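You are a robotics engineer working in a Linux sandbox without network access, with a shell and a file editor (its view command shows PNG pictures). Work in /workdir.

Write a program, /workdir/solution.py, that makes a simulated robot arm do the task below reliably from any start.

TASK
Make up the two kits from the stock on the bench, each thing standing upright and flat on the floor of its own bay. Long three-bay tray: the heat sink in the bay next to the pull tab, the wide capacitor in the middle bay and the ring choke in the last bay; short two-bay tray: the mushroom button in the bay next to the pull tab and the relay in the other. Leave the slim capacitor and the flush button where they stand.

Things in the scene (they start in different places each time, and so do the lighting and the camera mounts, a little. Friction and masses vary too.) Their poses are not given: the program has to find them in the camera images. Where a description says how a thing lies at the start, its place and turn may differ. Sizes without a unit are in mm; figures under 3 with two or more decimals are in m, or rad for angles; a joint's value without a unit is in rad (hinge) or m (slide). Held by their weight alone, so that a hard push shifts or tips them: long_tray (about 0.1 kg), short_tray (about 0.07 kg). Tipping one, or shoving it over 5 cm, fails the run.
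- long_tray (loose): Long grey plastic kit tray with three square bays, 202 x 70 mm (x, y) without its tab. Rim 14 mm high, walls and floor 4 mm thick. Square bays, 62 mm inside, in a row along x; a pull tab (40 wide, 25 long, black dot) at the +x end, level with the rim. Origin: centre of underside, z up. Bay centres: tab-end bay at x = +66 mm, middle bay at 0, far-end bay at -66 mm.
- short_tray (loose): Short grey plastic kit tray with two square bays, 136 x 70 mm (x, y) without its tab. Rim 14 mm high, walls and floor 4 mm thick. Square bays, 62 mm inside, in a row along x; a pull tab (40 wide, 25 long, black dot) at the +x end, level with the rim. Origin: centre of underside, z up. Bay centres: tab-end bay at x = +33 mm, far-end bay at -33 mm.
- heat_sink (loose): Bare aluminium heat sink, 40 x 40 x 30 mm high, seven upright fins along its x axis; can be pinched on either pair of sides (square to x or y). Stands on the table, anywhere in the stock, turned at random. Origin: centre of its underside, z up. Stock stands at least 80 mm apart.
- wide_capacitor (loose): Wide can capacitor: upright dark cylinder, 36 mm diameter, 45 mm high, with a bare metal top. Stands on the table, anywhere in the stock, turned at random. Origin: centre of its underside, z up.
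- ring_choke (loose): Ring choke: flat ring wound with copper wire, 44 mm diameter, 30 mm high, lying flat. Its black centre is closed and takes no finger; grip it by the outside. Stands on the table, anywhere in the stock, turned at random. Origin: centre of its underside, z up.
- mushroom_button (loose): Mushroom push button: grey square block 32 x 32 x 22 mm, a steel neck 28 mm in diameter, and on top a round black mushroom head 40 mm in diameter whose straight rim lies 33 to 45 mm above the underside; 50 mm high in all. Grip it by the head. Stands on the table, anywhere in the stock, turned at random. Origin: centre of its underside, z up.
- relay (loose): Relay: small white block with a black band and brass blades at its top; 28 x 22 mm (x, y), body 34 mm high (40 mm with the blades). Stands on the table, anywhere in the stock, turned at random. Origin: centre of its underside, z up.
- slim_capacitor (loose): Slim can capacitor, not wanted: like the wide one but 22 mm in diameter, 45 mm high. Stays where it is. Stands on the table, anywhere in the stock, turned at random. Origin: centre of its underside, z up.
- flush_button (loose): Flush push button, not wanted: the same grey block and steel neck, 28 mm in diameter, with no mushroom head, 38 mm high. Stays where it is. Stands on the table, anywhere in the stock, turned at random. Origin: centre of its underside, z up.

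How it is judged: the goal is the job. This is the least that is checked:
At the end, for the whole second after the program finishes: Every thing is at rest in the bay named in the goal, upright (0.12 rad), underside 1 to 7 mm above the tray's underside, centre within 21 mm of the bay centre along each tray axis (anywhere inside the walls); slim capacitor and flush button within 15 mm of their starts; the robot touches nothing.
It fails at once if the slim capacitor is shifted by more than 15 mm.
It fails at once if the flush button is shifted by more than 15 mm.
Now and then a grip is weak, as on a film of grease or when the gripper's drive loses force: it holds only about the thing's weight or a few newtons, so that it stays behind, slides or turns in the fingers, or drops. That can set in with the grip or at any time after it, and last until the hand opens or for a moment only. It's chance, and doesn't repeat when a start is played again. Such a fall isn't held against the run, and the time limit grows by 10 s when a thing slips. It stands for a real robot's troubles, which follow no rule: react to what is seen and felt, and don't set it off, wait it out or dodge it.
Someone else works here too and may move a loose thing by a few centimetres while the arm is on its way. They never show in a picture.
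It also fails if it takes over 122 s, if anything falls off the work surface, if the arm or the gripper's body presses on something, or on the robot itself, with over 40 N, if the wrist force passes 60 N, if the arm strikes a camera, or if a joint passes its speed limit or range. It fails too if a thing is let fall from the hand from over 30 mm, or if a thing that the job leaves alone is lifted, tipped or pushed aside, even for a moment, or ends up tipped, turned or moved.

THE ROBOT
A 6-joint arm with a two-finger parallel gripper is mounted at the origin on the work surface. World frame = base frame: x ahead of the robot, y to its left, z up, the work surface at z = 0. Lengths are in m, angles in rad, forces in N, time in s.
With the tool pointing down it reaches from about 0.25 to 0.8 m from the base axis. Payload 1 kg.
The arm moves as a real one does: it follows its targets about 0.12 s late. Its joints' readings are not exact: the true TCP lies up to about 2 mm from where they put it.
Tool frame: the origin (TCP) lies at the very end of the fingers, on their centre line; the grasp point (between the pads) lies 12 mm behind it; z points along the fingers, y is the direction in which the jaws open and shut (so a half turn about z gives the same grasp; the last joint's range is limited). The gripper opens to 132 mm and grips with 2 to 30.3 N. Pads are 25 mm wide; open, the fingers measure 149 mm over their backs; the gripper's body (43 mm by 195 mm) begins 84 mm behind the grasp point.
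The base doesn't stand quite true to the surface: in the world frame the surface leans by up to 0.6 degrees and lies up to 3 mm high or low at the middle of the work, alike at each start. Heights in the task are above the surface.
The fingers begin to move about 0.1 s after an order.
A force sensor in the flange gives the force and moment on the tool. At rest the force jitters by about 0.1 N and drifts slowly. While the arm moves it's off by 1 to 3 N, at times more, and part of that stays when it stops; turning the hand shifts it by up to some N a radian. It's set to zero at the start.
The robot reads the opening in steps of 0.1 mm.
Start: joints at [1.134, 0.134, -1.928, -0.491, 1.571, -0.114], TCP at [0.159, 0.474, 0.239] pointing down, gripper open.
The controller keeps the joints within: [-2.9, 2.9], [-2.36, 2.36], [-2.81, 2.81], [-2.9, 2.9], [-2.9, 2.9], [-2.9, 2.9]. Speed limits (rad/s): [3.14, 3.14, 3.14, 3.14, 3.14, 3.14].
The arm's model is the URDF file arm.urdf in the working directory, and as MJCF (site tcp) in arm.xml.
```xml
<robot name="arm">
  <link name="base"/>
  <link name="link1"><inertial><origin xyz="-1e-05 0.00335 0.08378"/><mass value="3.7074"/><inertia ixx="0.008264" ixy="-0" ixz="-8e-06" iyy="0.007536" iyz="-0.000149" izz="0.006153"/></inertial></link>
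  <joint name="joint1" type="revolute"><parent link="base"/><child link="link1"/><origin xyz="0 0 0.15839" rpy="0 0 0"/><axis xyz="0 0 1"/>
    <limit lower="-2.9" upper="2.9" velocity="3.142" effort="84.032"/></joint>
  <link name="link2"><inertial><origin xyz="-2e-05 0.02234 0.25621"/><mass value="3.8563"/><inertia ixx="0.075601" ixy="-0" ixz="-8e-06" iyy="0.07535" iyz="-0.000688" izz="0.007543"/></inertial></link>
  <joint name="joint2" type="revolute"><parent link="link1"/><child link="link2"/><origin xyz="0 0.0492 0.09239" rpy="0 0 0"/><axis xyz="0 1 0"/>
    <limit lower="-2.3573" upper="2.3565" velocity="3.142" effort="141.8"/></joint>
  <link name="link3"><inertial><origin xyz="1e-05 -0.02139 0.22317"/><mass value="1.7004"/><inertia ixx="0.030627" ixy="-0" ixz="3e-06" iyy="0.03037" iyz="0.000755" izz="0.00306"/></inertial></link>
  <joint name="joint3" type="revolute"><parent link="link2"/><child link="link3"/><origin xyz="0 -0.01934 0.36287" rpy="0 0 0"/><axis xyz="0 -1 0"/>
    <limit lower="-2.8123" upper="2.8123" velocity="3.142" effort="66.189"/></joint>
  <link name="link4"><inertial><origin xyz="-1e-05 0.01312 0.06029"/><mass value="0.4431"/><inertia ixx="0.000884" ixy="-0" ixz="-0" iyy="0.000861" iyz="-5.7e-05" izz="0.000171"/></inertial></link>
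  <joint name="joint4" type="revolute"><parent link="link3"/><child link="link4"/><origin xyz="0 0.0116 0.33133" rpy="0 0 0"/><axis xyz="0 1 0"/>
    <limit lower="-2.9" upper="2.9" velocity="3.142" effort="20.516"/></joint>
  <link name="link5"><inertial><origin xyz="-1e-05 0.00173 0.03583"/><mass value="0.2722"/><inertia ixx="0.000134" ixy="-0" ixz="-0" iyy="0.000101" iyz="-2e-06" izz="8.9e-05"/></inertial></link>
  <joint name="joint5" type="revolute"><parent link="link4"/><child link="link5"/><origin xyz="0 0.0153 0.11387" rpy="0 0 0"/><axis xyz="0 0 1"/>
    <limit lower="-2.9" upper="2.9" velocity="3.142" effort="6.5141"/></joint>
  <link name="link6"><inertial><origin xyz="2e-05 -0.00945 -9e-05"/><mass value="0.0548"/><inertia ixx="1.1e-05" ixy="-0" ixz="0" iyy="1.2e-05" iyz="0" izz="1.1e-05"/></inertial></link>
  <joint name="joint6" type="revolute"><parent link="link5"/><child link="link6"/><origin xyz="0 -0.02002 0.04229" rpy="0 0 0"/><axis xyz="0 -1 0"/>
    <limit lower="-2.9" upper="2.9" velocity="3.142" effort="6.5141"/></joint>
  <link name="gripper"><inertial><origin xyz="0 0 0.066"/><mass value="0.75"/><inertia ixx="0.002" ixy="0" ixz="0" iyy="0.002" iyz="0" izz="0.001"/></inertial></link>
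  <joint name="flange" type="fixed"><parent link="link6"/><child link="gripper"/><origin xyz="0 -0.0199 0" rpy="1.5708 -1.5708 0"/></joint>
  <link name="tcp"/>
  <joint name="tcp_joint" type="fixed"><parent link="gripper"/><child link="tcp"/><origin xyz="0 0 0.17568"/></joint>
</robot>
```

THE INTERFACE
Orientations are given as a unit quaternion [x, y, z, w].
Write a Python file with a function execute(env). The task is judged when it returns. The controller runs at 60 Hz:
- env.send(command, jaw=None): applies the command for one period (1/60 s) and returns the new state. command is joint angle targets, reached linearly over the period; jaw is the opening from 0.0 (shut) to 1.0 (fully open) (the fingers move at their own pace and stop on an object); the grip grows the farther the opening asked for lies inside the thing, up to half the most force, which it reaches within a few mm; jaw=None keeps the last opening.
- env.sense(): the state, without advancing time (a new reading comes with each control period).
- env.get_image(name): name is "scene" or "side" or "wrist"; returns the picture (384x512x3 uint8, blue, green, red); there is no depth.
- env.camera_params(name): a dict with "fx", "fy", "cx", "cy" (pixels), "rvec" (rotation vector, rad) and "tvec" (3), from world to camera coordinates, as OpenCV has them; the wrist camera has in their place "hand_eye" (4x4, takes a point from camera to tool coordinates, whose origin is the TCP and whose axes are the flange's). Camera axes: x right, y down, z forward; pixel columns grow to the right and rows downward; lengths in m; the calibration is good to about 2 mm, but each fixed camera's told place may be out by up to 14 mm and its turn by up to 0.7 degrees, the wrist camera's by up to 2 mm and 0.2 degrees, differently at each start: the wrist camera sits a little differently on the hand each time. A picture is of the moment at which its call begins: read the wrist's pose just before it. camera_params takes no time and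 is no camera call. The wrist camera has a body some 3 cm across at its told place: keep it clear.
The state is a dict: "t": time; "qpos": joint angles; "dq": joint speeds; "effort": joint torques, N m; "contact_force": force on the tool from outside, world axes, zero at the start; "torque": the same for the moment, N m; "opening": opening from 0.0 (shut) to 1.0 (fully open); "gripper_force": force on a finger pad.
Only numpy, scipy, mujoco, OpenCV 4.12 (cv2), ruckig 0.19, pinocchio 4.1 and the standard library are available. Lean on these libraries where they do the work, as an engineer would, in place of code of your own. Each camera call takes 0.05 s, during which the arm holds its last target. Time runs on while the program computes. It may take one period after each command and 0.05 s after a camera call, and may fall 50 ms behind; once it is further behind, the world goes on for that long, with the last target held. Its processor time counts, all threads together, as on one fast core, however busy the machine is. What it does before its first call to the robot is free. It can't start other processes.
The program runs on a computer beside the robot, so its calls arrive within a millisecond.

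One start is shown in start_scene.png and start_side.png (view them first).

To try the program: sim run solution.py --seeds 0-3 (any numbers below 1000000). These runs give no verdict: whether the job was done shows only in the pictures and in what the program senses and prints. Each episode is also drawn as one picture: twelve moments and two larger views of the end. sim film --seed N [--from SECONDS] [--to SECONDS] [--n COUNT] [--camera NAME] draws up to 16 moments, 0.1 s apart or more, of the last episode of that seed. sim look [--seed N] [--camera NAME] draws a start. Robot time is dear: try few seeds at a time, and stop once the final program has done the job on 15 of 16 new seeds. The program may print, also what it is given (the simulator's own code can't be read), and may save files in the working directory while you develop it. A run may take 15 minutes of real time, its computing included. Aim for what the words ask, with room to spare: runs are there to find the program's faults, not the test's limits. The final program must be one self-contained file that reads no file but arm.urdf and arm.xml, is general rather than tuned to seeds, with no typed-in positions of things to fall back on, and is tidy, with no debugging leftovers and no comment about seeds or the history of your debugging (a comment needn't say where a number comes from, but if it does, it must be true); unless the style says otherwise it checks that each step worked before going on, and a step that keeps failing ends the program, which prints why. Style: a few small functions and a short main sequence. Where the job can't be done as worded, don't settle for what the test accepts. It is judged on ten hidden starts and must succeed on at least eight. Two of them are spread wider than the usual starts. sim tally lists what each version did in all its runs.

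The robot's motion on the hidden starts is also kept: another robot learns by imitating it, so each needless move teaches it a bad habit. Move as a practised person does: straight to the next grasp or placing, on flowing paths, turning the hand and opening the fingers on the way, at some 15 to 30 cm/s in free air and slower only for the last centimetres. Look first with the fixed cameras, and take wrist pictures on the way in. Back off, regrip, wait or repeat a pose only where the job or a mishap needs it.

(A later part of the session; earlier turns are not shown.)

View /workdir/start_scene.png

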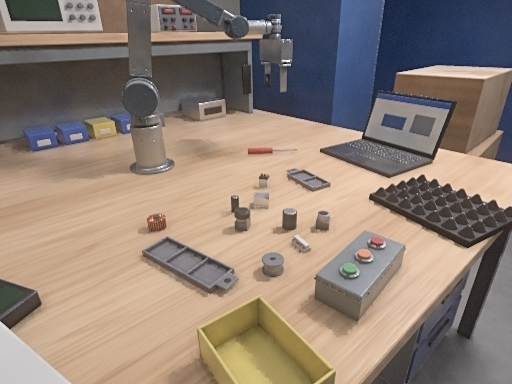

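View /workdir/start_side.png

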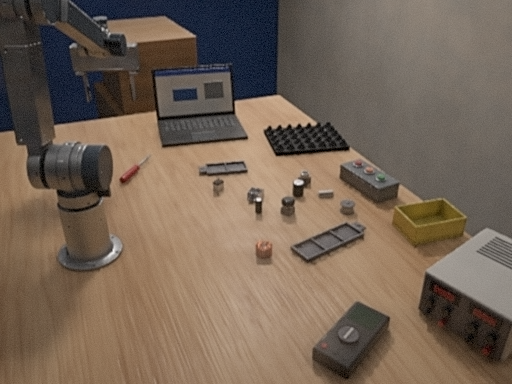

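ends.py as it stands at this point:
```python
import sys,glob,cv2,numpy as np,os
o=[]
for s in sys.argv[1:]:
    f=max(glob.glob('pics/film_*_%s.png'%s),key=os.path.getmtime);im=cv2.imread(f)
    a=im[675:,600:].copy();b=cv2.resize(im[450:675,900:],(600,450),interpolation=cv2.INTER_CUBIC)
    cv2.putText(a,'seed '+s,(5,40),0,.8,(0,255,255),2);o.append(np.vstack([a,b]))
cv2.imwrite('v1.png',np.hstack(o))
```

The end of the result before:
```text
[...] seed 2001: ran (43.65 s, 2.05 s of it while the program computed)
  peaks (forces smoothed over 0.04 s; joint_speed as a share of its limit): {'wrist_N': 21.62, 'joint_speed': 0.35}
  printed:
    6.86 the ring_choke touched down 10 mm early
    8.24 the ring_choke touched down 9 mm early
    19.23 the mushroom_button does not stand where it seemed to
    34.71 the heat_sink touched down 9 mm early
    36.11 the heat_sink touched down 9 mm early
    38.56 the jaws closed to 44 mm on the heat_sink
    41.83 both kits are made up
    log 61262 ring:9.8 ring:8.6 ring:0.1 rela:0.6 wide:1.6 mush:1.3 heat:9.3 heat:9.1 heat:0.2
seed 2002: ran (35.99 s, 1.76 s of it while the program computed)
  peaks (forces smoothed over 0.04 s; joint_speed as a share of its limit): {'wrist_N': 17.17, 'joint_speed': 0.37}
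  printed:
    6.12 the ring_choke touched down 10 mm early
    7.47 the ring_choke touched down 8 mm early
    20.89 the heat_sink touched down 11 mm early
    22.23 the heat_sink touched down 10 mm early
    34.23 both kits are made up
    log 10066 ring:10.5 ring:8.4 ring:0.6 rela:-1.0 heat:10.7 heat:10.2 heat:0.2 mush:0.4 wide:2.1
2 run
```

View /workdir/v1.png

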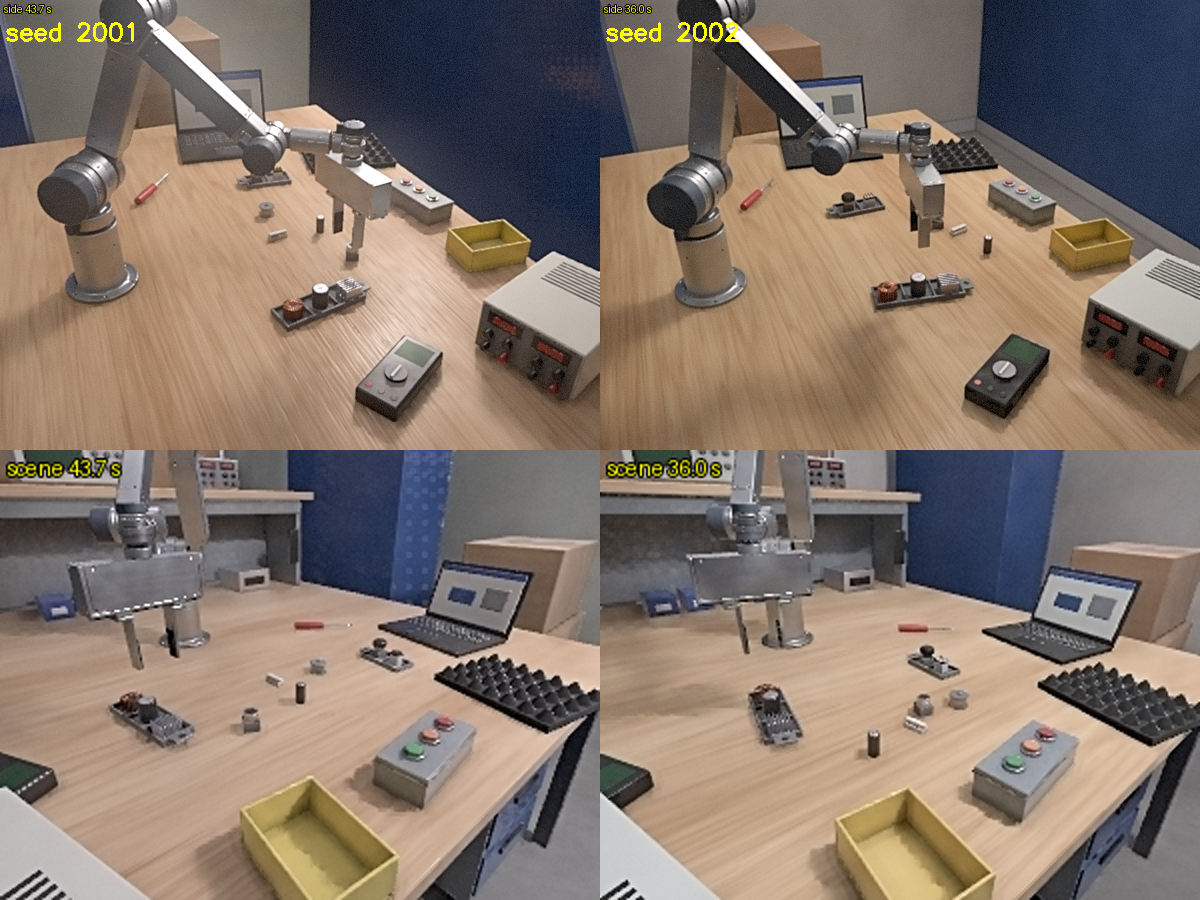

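```bash
cd /workdir && ls hook.py 2>/dev/null; md5sum solution.py; sim run solution.py --seeds 3000-3003 | grep -v drawn; python3 ends.py 3000 3001 3002 3003
```

View /workdir/v1.png

```text
ca78e794c1130126268c044db82db445  solution.py
seed 3000: ran (28.54 s, 0.41 s of it while the program computed)
  peaks (forces smoothed over 0.04 s; joint_speed as a share of its limit): {'wrist_N': 15.16, 'joint_speed': 0.53}; upsets: ['heat_sink was moved 17 mm at 3.1 s']
  printed:
    both kits are made up
seed 3001: ran (28.77 s, 0.42 s of it while the program computed)
  peaks (forces smoothed over 0.04 s; joint_speed as a share of its limit): {'wrist_N': 10.41, 'joint_speed': 0.5}
  printed:
    both kits are made up
seed 3002: ran (27.73 s, 0.42 s of it while the program computed)
  peaks (forces smoothed over 0.04 s; joint_speed as a share of its limit): {'wrist_N': 13.96, 'joint_speed': 0.41}
  printed:
    both kits are made up
seed 3003: ran (26.72 s, 0.41 s of it while the program computed)
  peaks (forces smoothed over 0.04 s; joint_speed as a share of its limit): {'wrist_N': 13.91, 'joint_speed': 0.44}
  printed:
    both kits are made up
4 run
```

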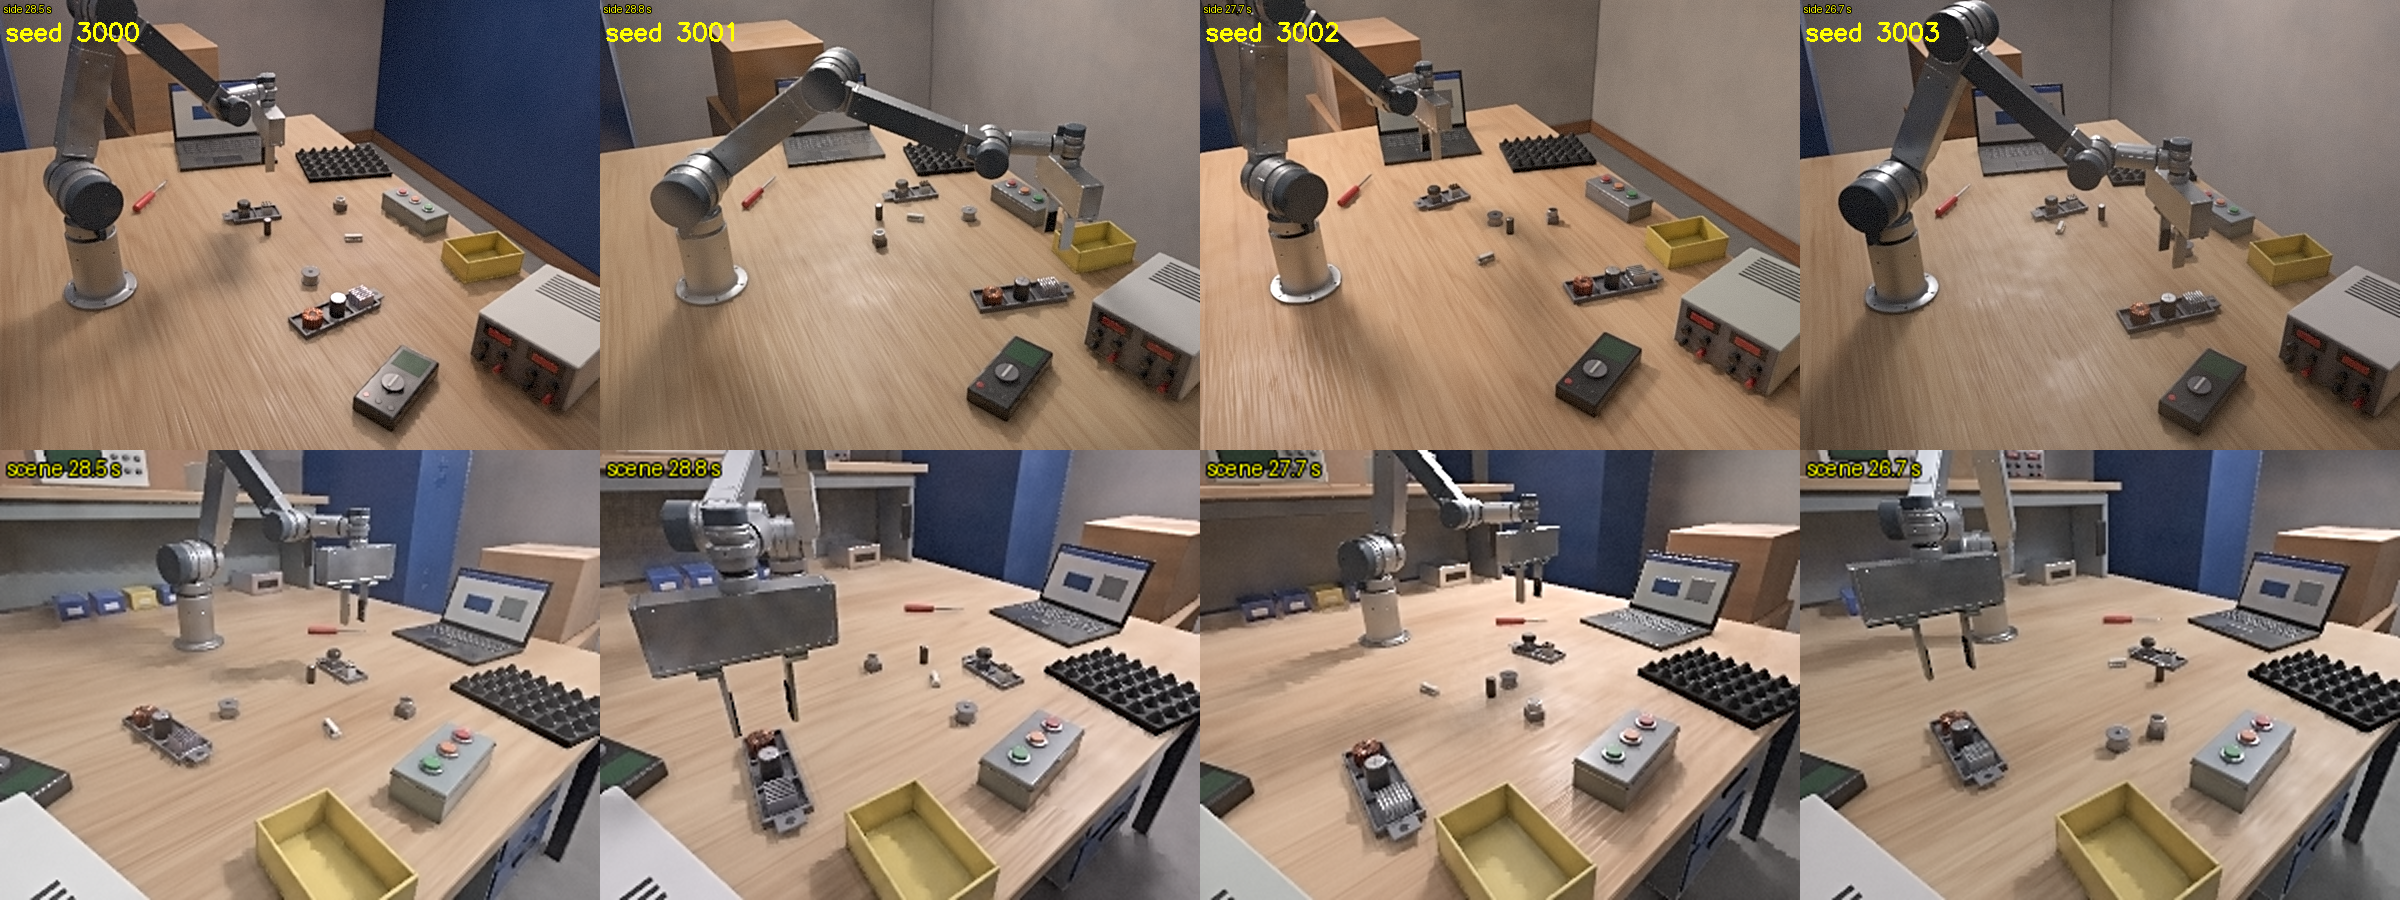

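```bash
cd /workdir && sim run solution.py --seeds 3004-3007 | grep -v drawn; python3 ends.py 3004 3005 3006 3007
```

View /workdir/v1.png

```text
seed 3004: ran (33.29 s, 0.44 s of it while the program computed)
  peaks (forces smoothed over 0.04 s; joint_speed as a share of its limit): {'wrist_N': 11.62, 'joint_speed': 0.49}
  printed:
    the mushroom_button does not stand where it seemed to
    both kits are made up
seed 3005: ran (31.08 s, 0.43 s of it while the program computed)
  peaks (forces smoothed over 0.04 s; joint_speed as a share of its limit): {'wrist_N': 18.08, 'joint_speed': 0.34}; upsets: ['heat_sink was moved 35 mm at 11.2 s']
  printed:
    both kits are made up
seed 3006: ran (32.37 s, 0.41 s of it while the program computed)
  peaks (forces smoothed over 0.04 s; joint_speed as a share of its limit): {'wrist_N': 10.79, 'joint_speed': 0.53}; upsets: ['heat_sink was moved 27 mm at 2.7 s']
  printed:
    the mushroom_button slipped out of the fingers
    both kits are made up
seed 3007: ran (27.04 s, 0.42 s of it while the program computed)
  peaks (forces smoothed over 0.04 s; joint_speed as a share of its limit): {'wrist_N': 11.5, 'joint_speed': 0.28}; upsets: ['heat_sink was moved 22 mm at 7.3 s']
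  printed:
    both kits are made up
4 run
```

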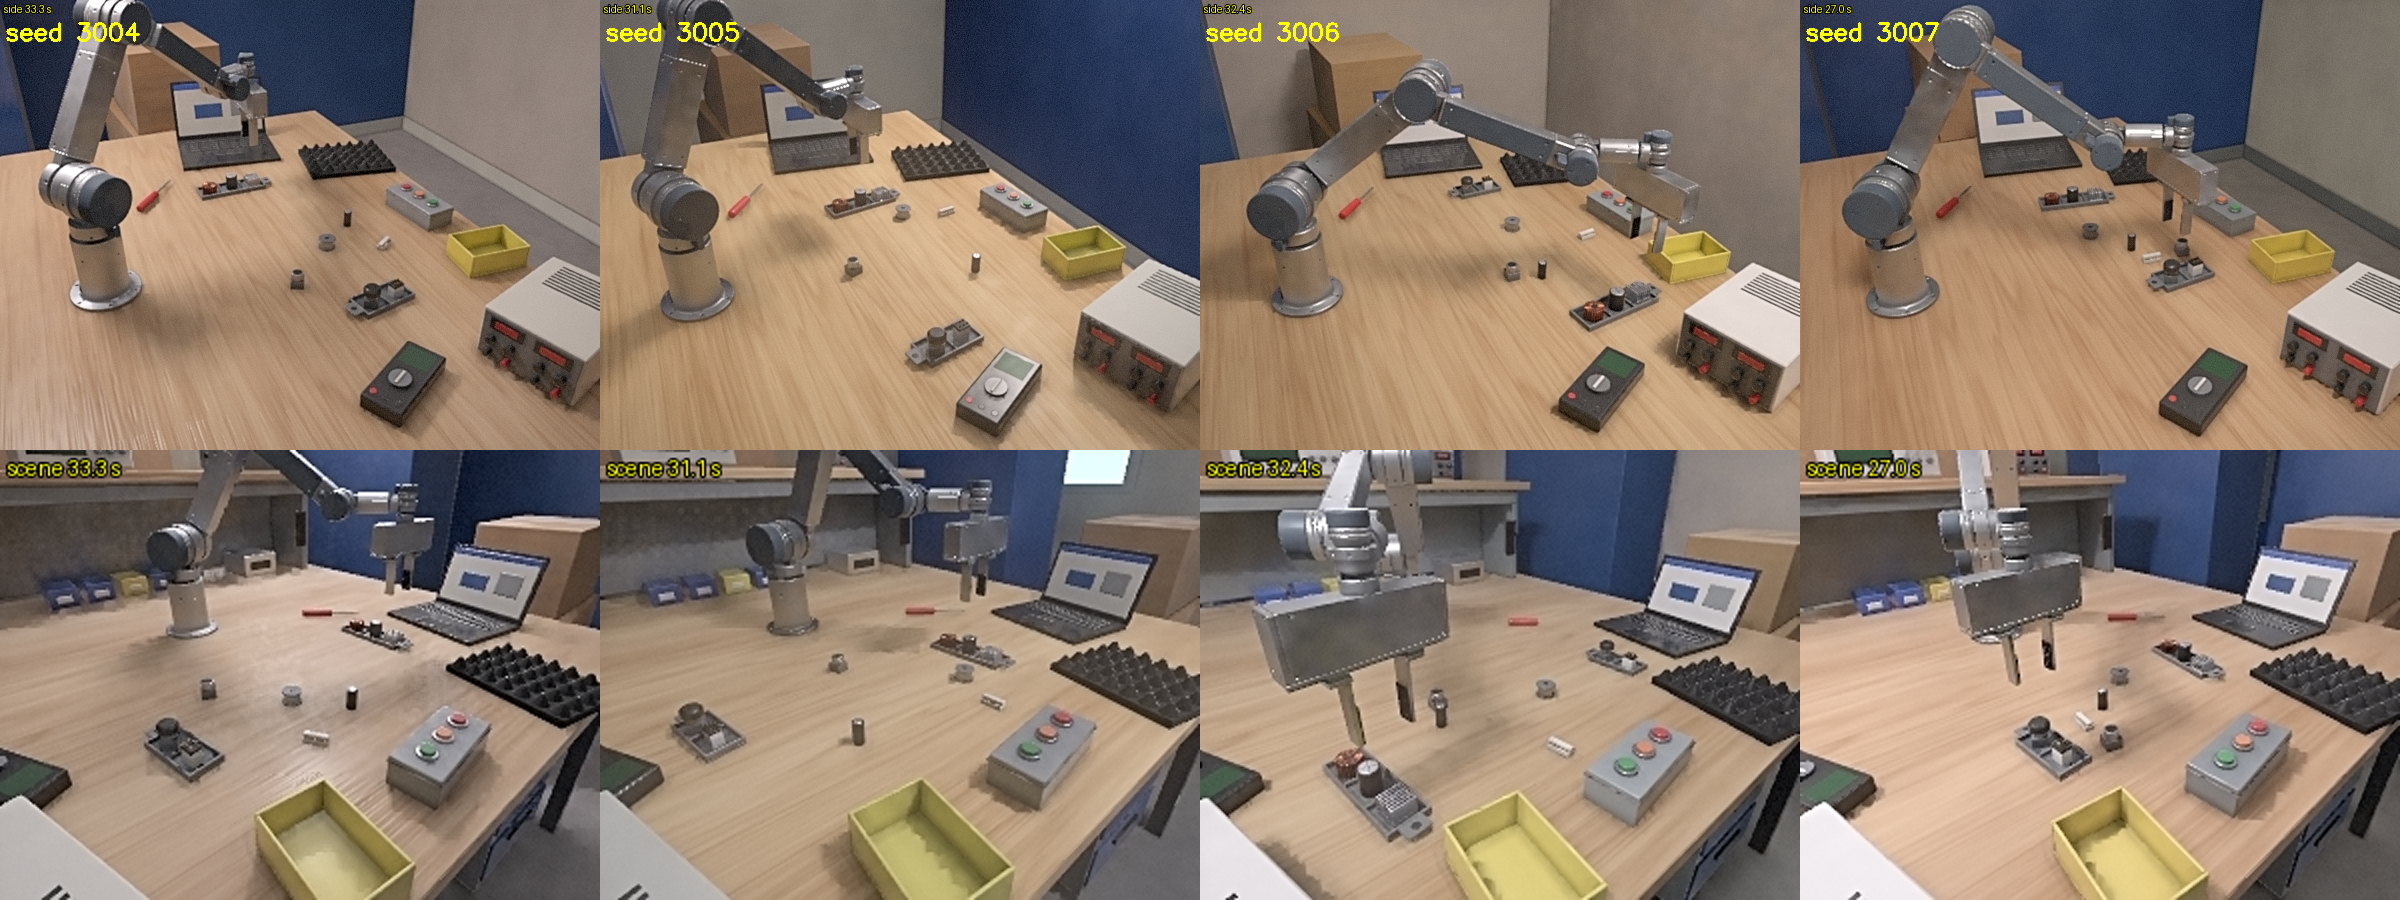

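```bash
cd /workdir && sim run solution.py --seeds 3008-3011 | grep -v drawn; python3 ends.py 3008 3009 3010 3011
```

View /workdir/v1.png

```text
seed 3008: ran (30.36 s, 0.51 s of it while the program computed)
  peaks (forces smoothed over 0.04 s; joint_speed as a share of its limit): {'wrist_N': 10.79, 'joint_speed': 0.46}; upsets: ['heat_sink was moved 26 mm at 2.8 s']
  printed:
    the ring_choke slipped out of the fingers
    both kits are made up
seed 3009: ran (31.18 s, 0.5 s of it while the program computed)
  peaks (forces smoothed over 0.04 s; joint_speed as a share of its limit): {'wrist_N': 13.29, 'joint_speed': 0.54}; upsets: ['heat_sink was moved 21 mm at 4.2 s']
  printed:
    the mushroom_button slipped out of the fingers
    both kits are made up
seed 3010: ran (28.72 s, 0.42 s of it while the program computed)
  peaks (forces smoothed over 0.04 s; joint_speed as a share of its limit): {'wrist_N': 11.42, 'joint_speed': 0.66}; upsets: ['heat_sink was moved 18 mm at 2.7 s']
  printed:
    both kits are made up
seed 3011: ran (32.09 s, 0.41 s of it while the program computed)
  peaks (forces smoothed over 0.04 s; joint_speed as a share of its limit): {'wrist_N': 16.06, 'joint_speed': 0.45}; upsets: ['heat_sink was moved 27 mm at 1.9 s']
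  printed:
    the relay slipped out of the fingers
    both kits are made up
4 run
```

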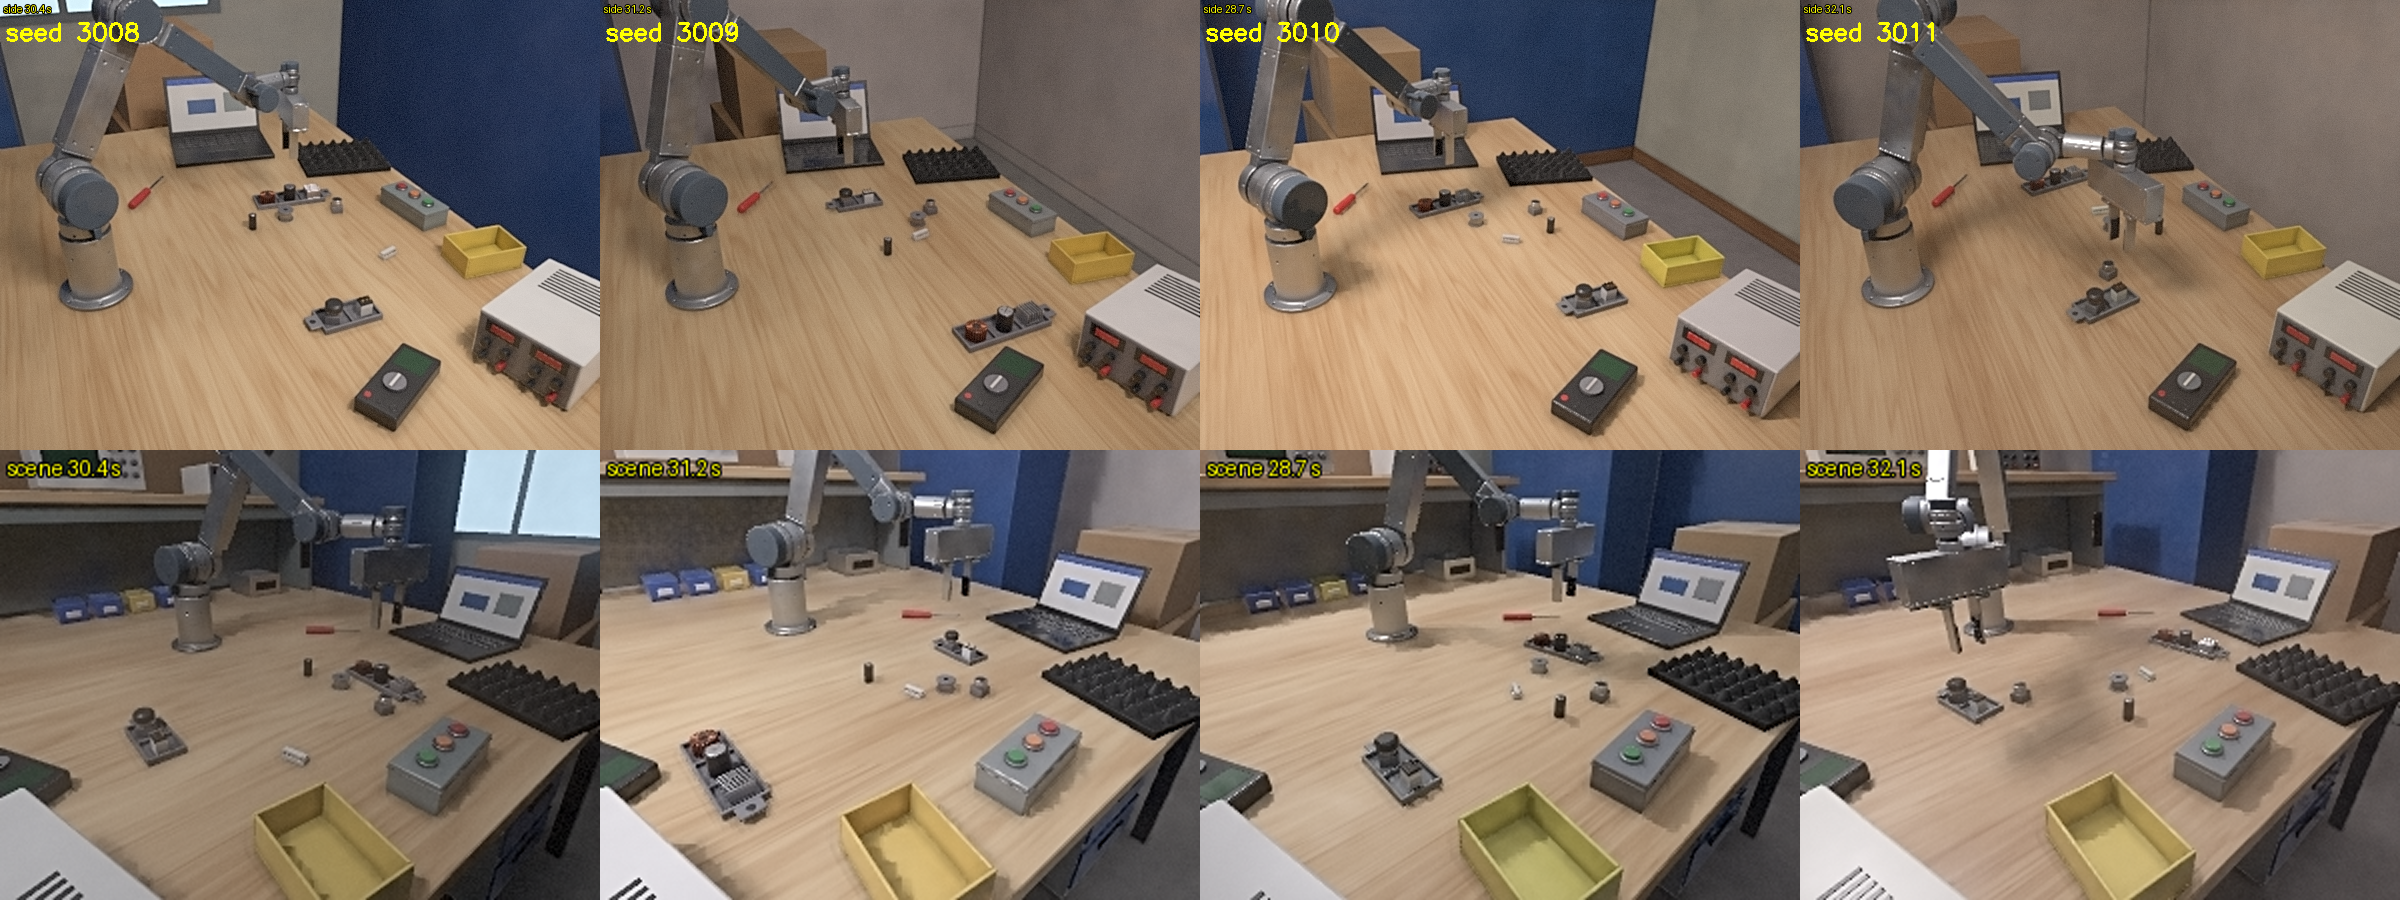

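```bash
cd /workdir && sim run solution.py --seeds 3012-3015 | grep -v drawn; python3 ends.py 3012 3013 3014 3015; sim tally; md5sum solution.py
```

View /workdir/v1.png

```text
seed 3012: ran (26.91 s, 0.42 s of it while the program computed)
  peaks (forces smoothed over 0.04 s; joint_speed as a share of its limit): {'wrist_N': 12.63, 'joint_speed': 0.32}
  printed:
    both kits are made up
seed 3013: ran (34.97 s, 0.58 s of it while the program computed)
  peaks (forces smoothed over 0.04 s; joint_speed as a share of its limit): {'wrist_N': 16.73, 'joint_speed': 0.54}
  printed:
    the ring_choke slipped out of the fingers
    both kits are made up
seed 3014: ran (26.04 s, 0.41 s of it while the program computed)
  peaks (forces smoothed over 0.04 s; joint_speed as a share of its limit): {'wrist_N': 13.38, 'joint_speed': 0.55}; upsets: ['heat_sink was moved 22 mm at 7.1 s']
  printed:
    both kits are made up
seed 3015: ran (29.13 s, 0.42 s of it while the program computed)
  peaks (forces smoothed over 0.04 s; joint_speed as a share of its limit): {'wrist_N': 12.94, 'joint_speed': 0.58}; upsets: ['heat_sink was moved 17 mm at 2.1 s']
  printed:
    both kits are made up
4 run
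version 1, cap0.py: 2 runs, on seeds 0-1; peak wrist force 0 N, highest fall 0 mm, largest shift of a thing to be left alone 0 mm
version 2, cap0.py: 14 runs, on seeds 2-15; peak wrist force 0 N, highest fall 0 mm, largest shift of a thing to be left alone 0 mm
version 3, cap1.py: 2 runs, on seeds 0-1; peak wrist force 1 N, highest fall 0 mm, largest shift of a thing to be left alone 0 mm
version 4, cap2.py: 10 runs, on seeds 2-11; peak wrist force 2 N, highest fall 0 mm, largest shift of a thing to be left alone 0 mm
version 5, dbg.py: 2 runs, on seeds 0-1; peak wrist force 23 N, highest fall 0 mm, largest shift of a thing to be left alone 0 mm
version 6, dbg.py: 4 runs, on seeds 1-4; peak wrist force 16 N, highest fall 0 mm, largest shift of a thing to be left alone 0 mm
version 7, dbg.py: 12 runs, on seeds 5-12,20-23; peak wrist force 17 N, highest fall 55 mm, largest shift of a thing to be left alone 39 mm
version 8, dbg.py: 34 runs, on seeds 24-37,40-55,1002,2001-2002; peak wrist force 38 N, highest fall 62 mm, largest shift of a thing to be left alone 2 mm
version 9, solution.py: 4 runs, on seeds 1000-1003; peak wrist force 13 N, highest fall 0 mm, largest shift of a thing to be left alone 0 mm
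version 10, solution.py: 4 runs, on seeds 2000-2003; peak wrist force 22 N, highest fall 0 mm, largest shift of a thing to be left alone 0 mm
version 11, solution.py as it stands: 16 runs, on seeds 3000-3015; peak wrist force 18 N, highest fall 10 mm, largest shift of a thing to be left alone 0 mm
ca78e794c1130126268c044db82db445  solution.py
```

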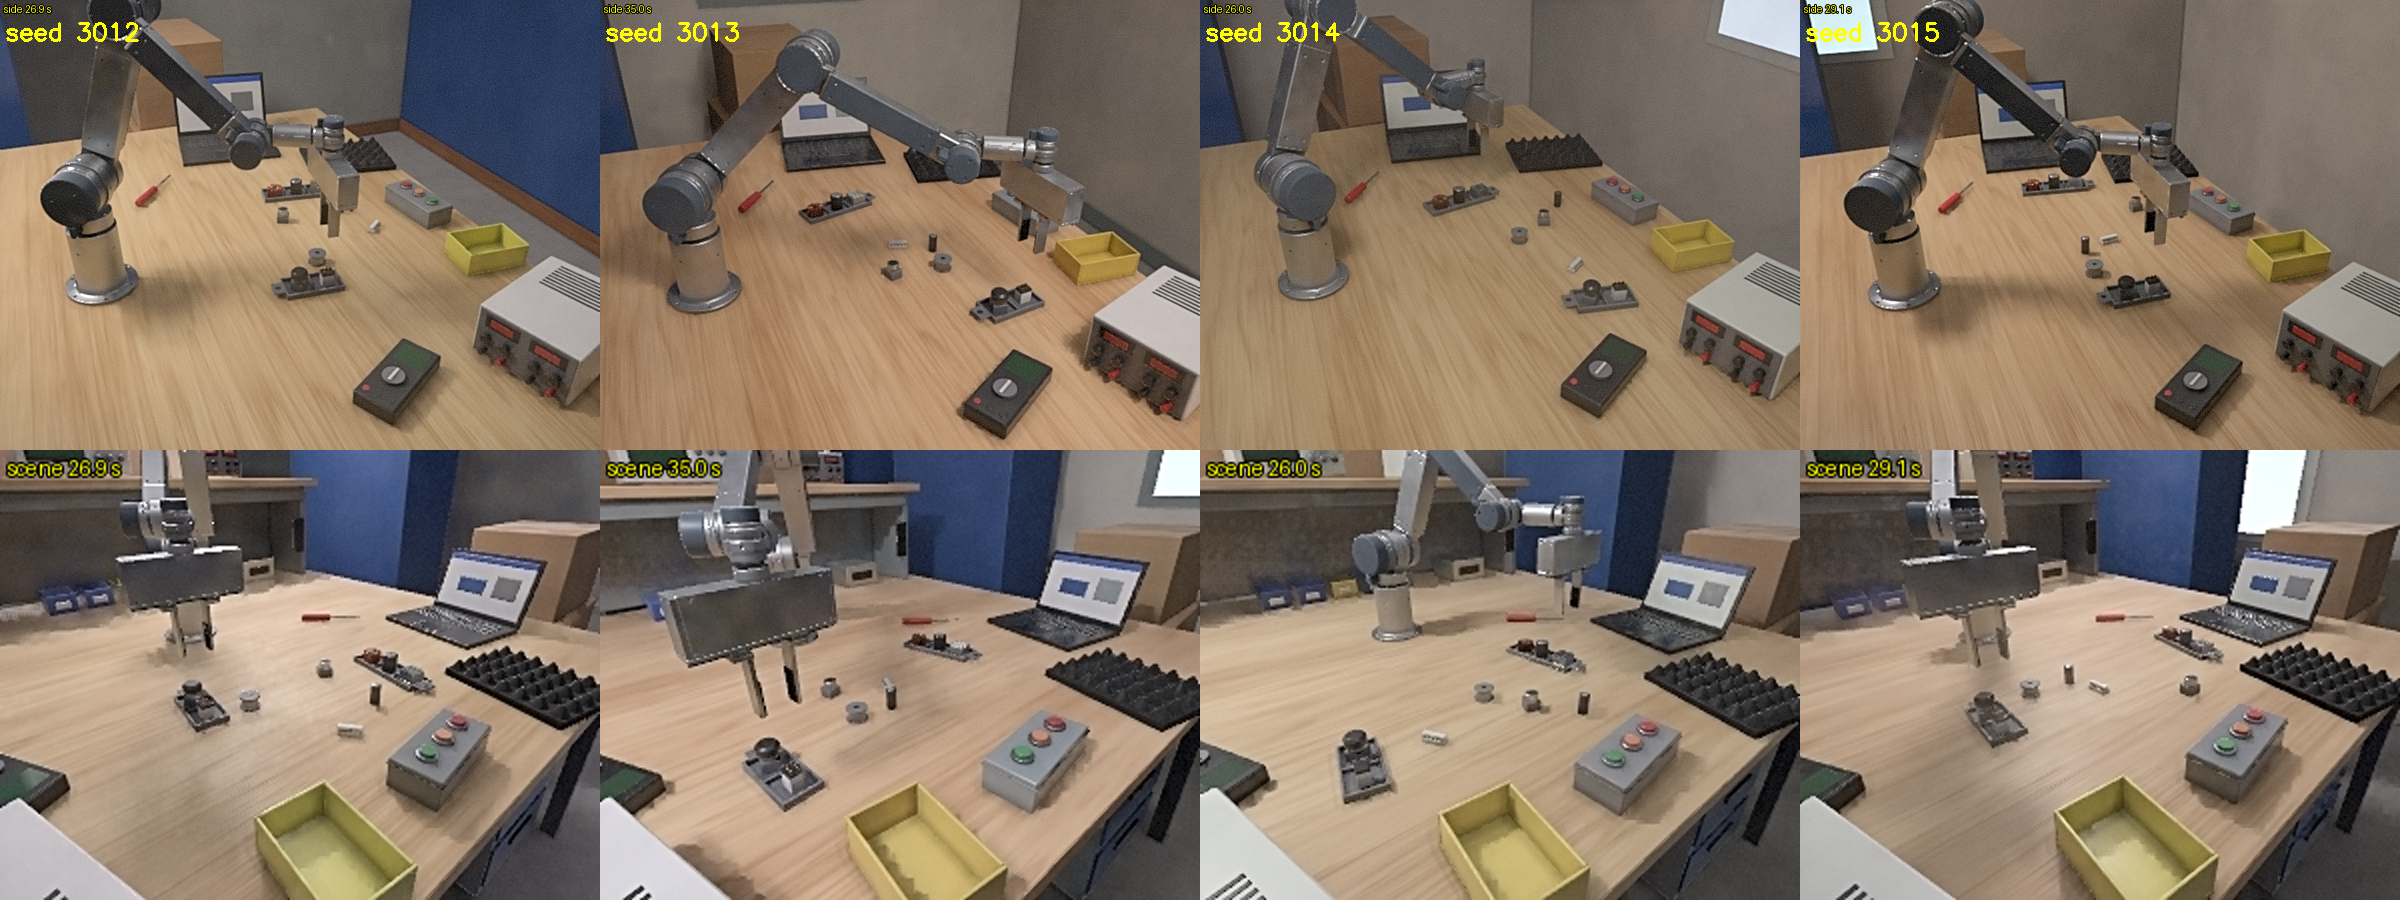

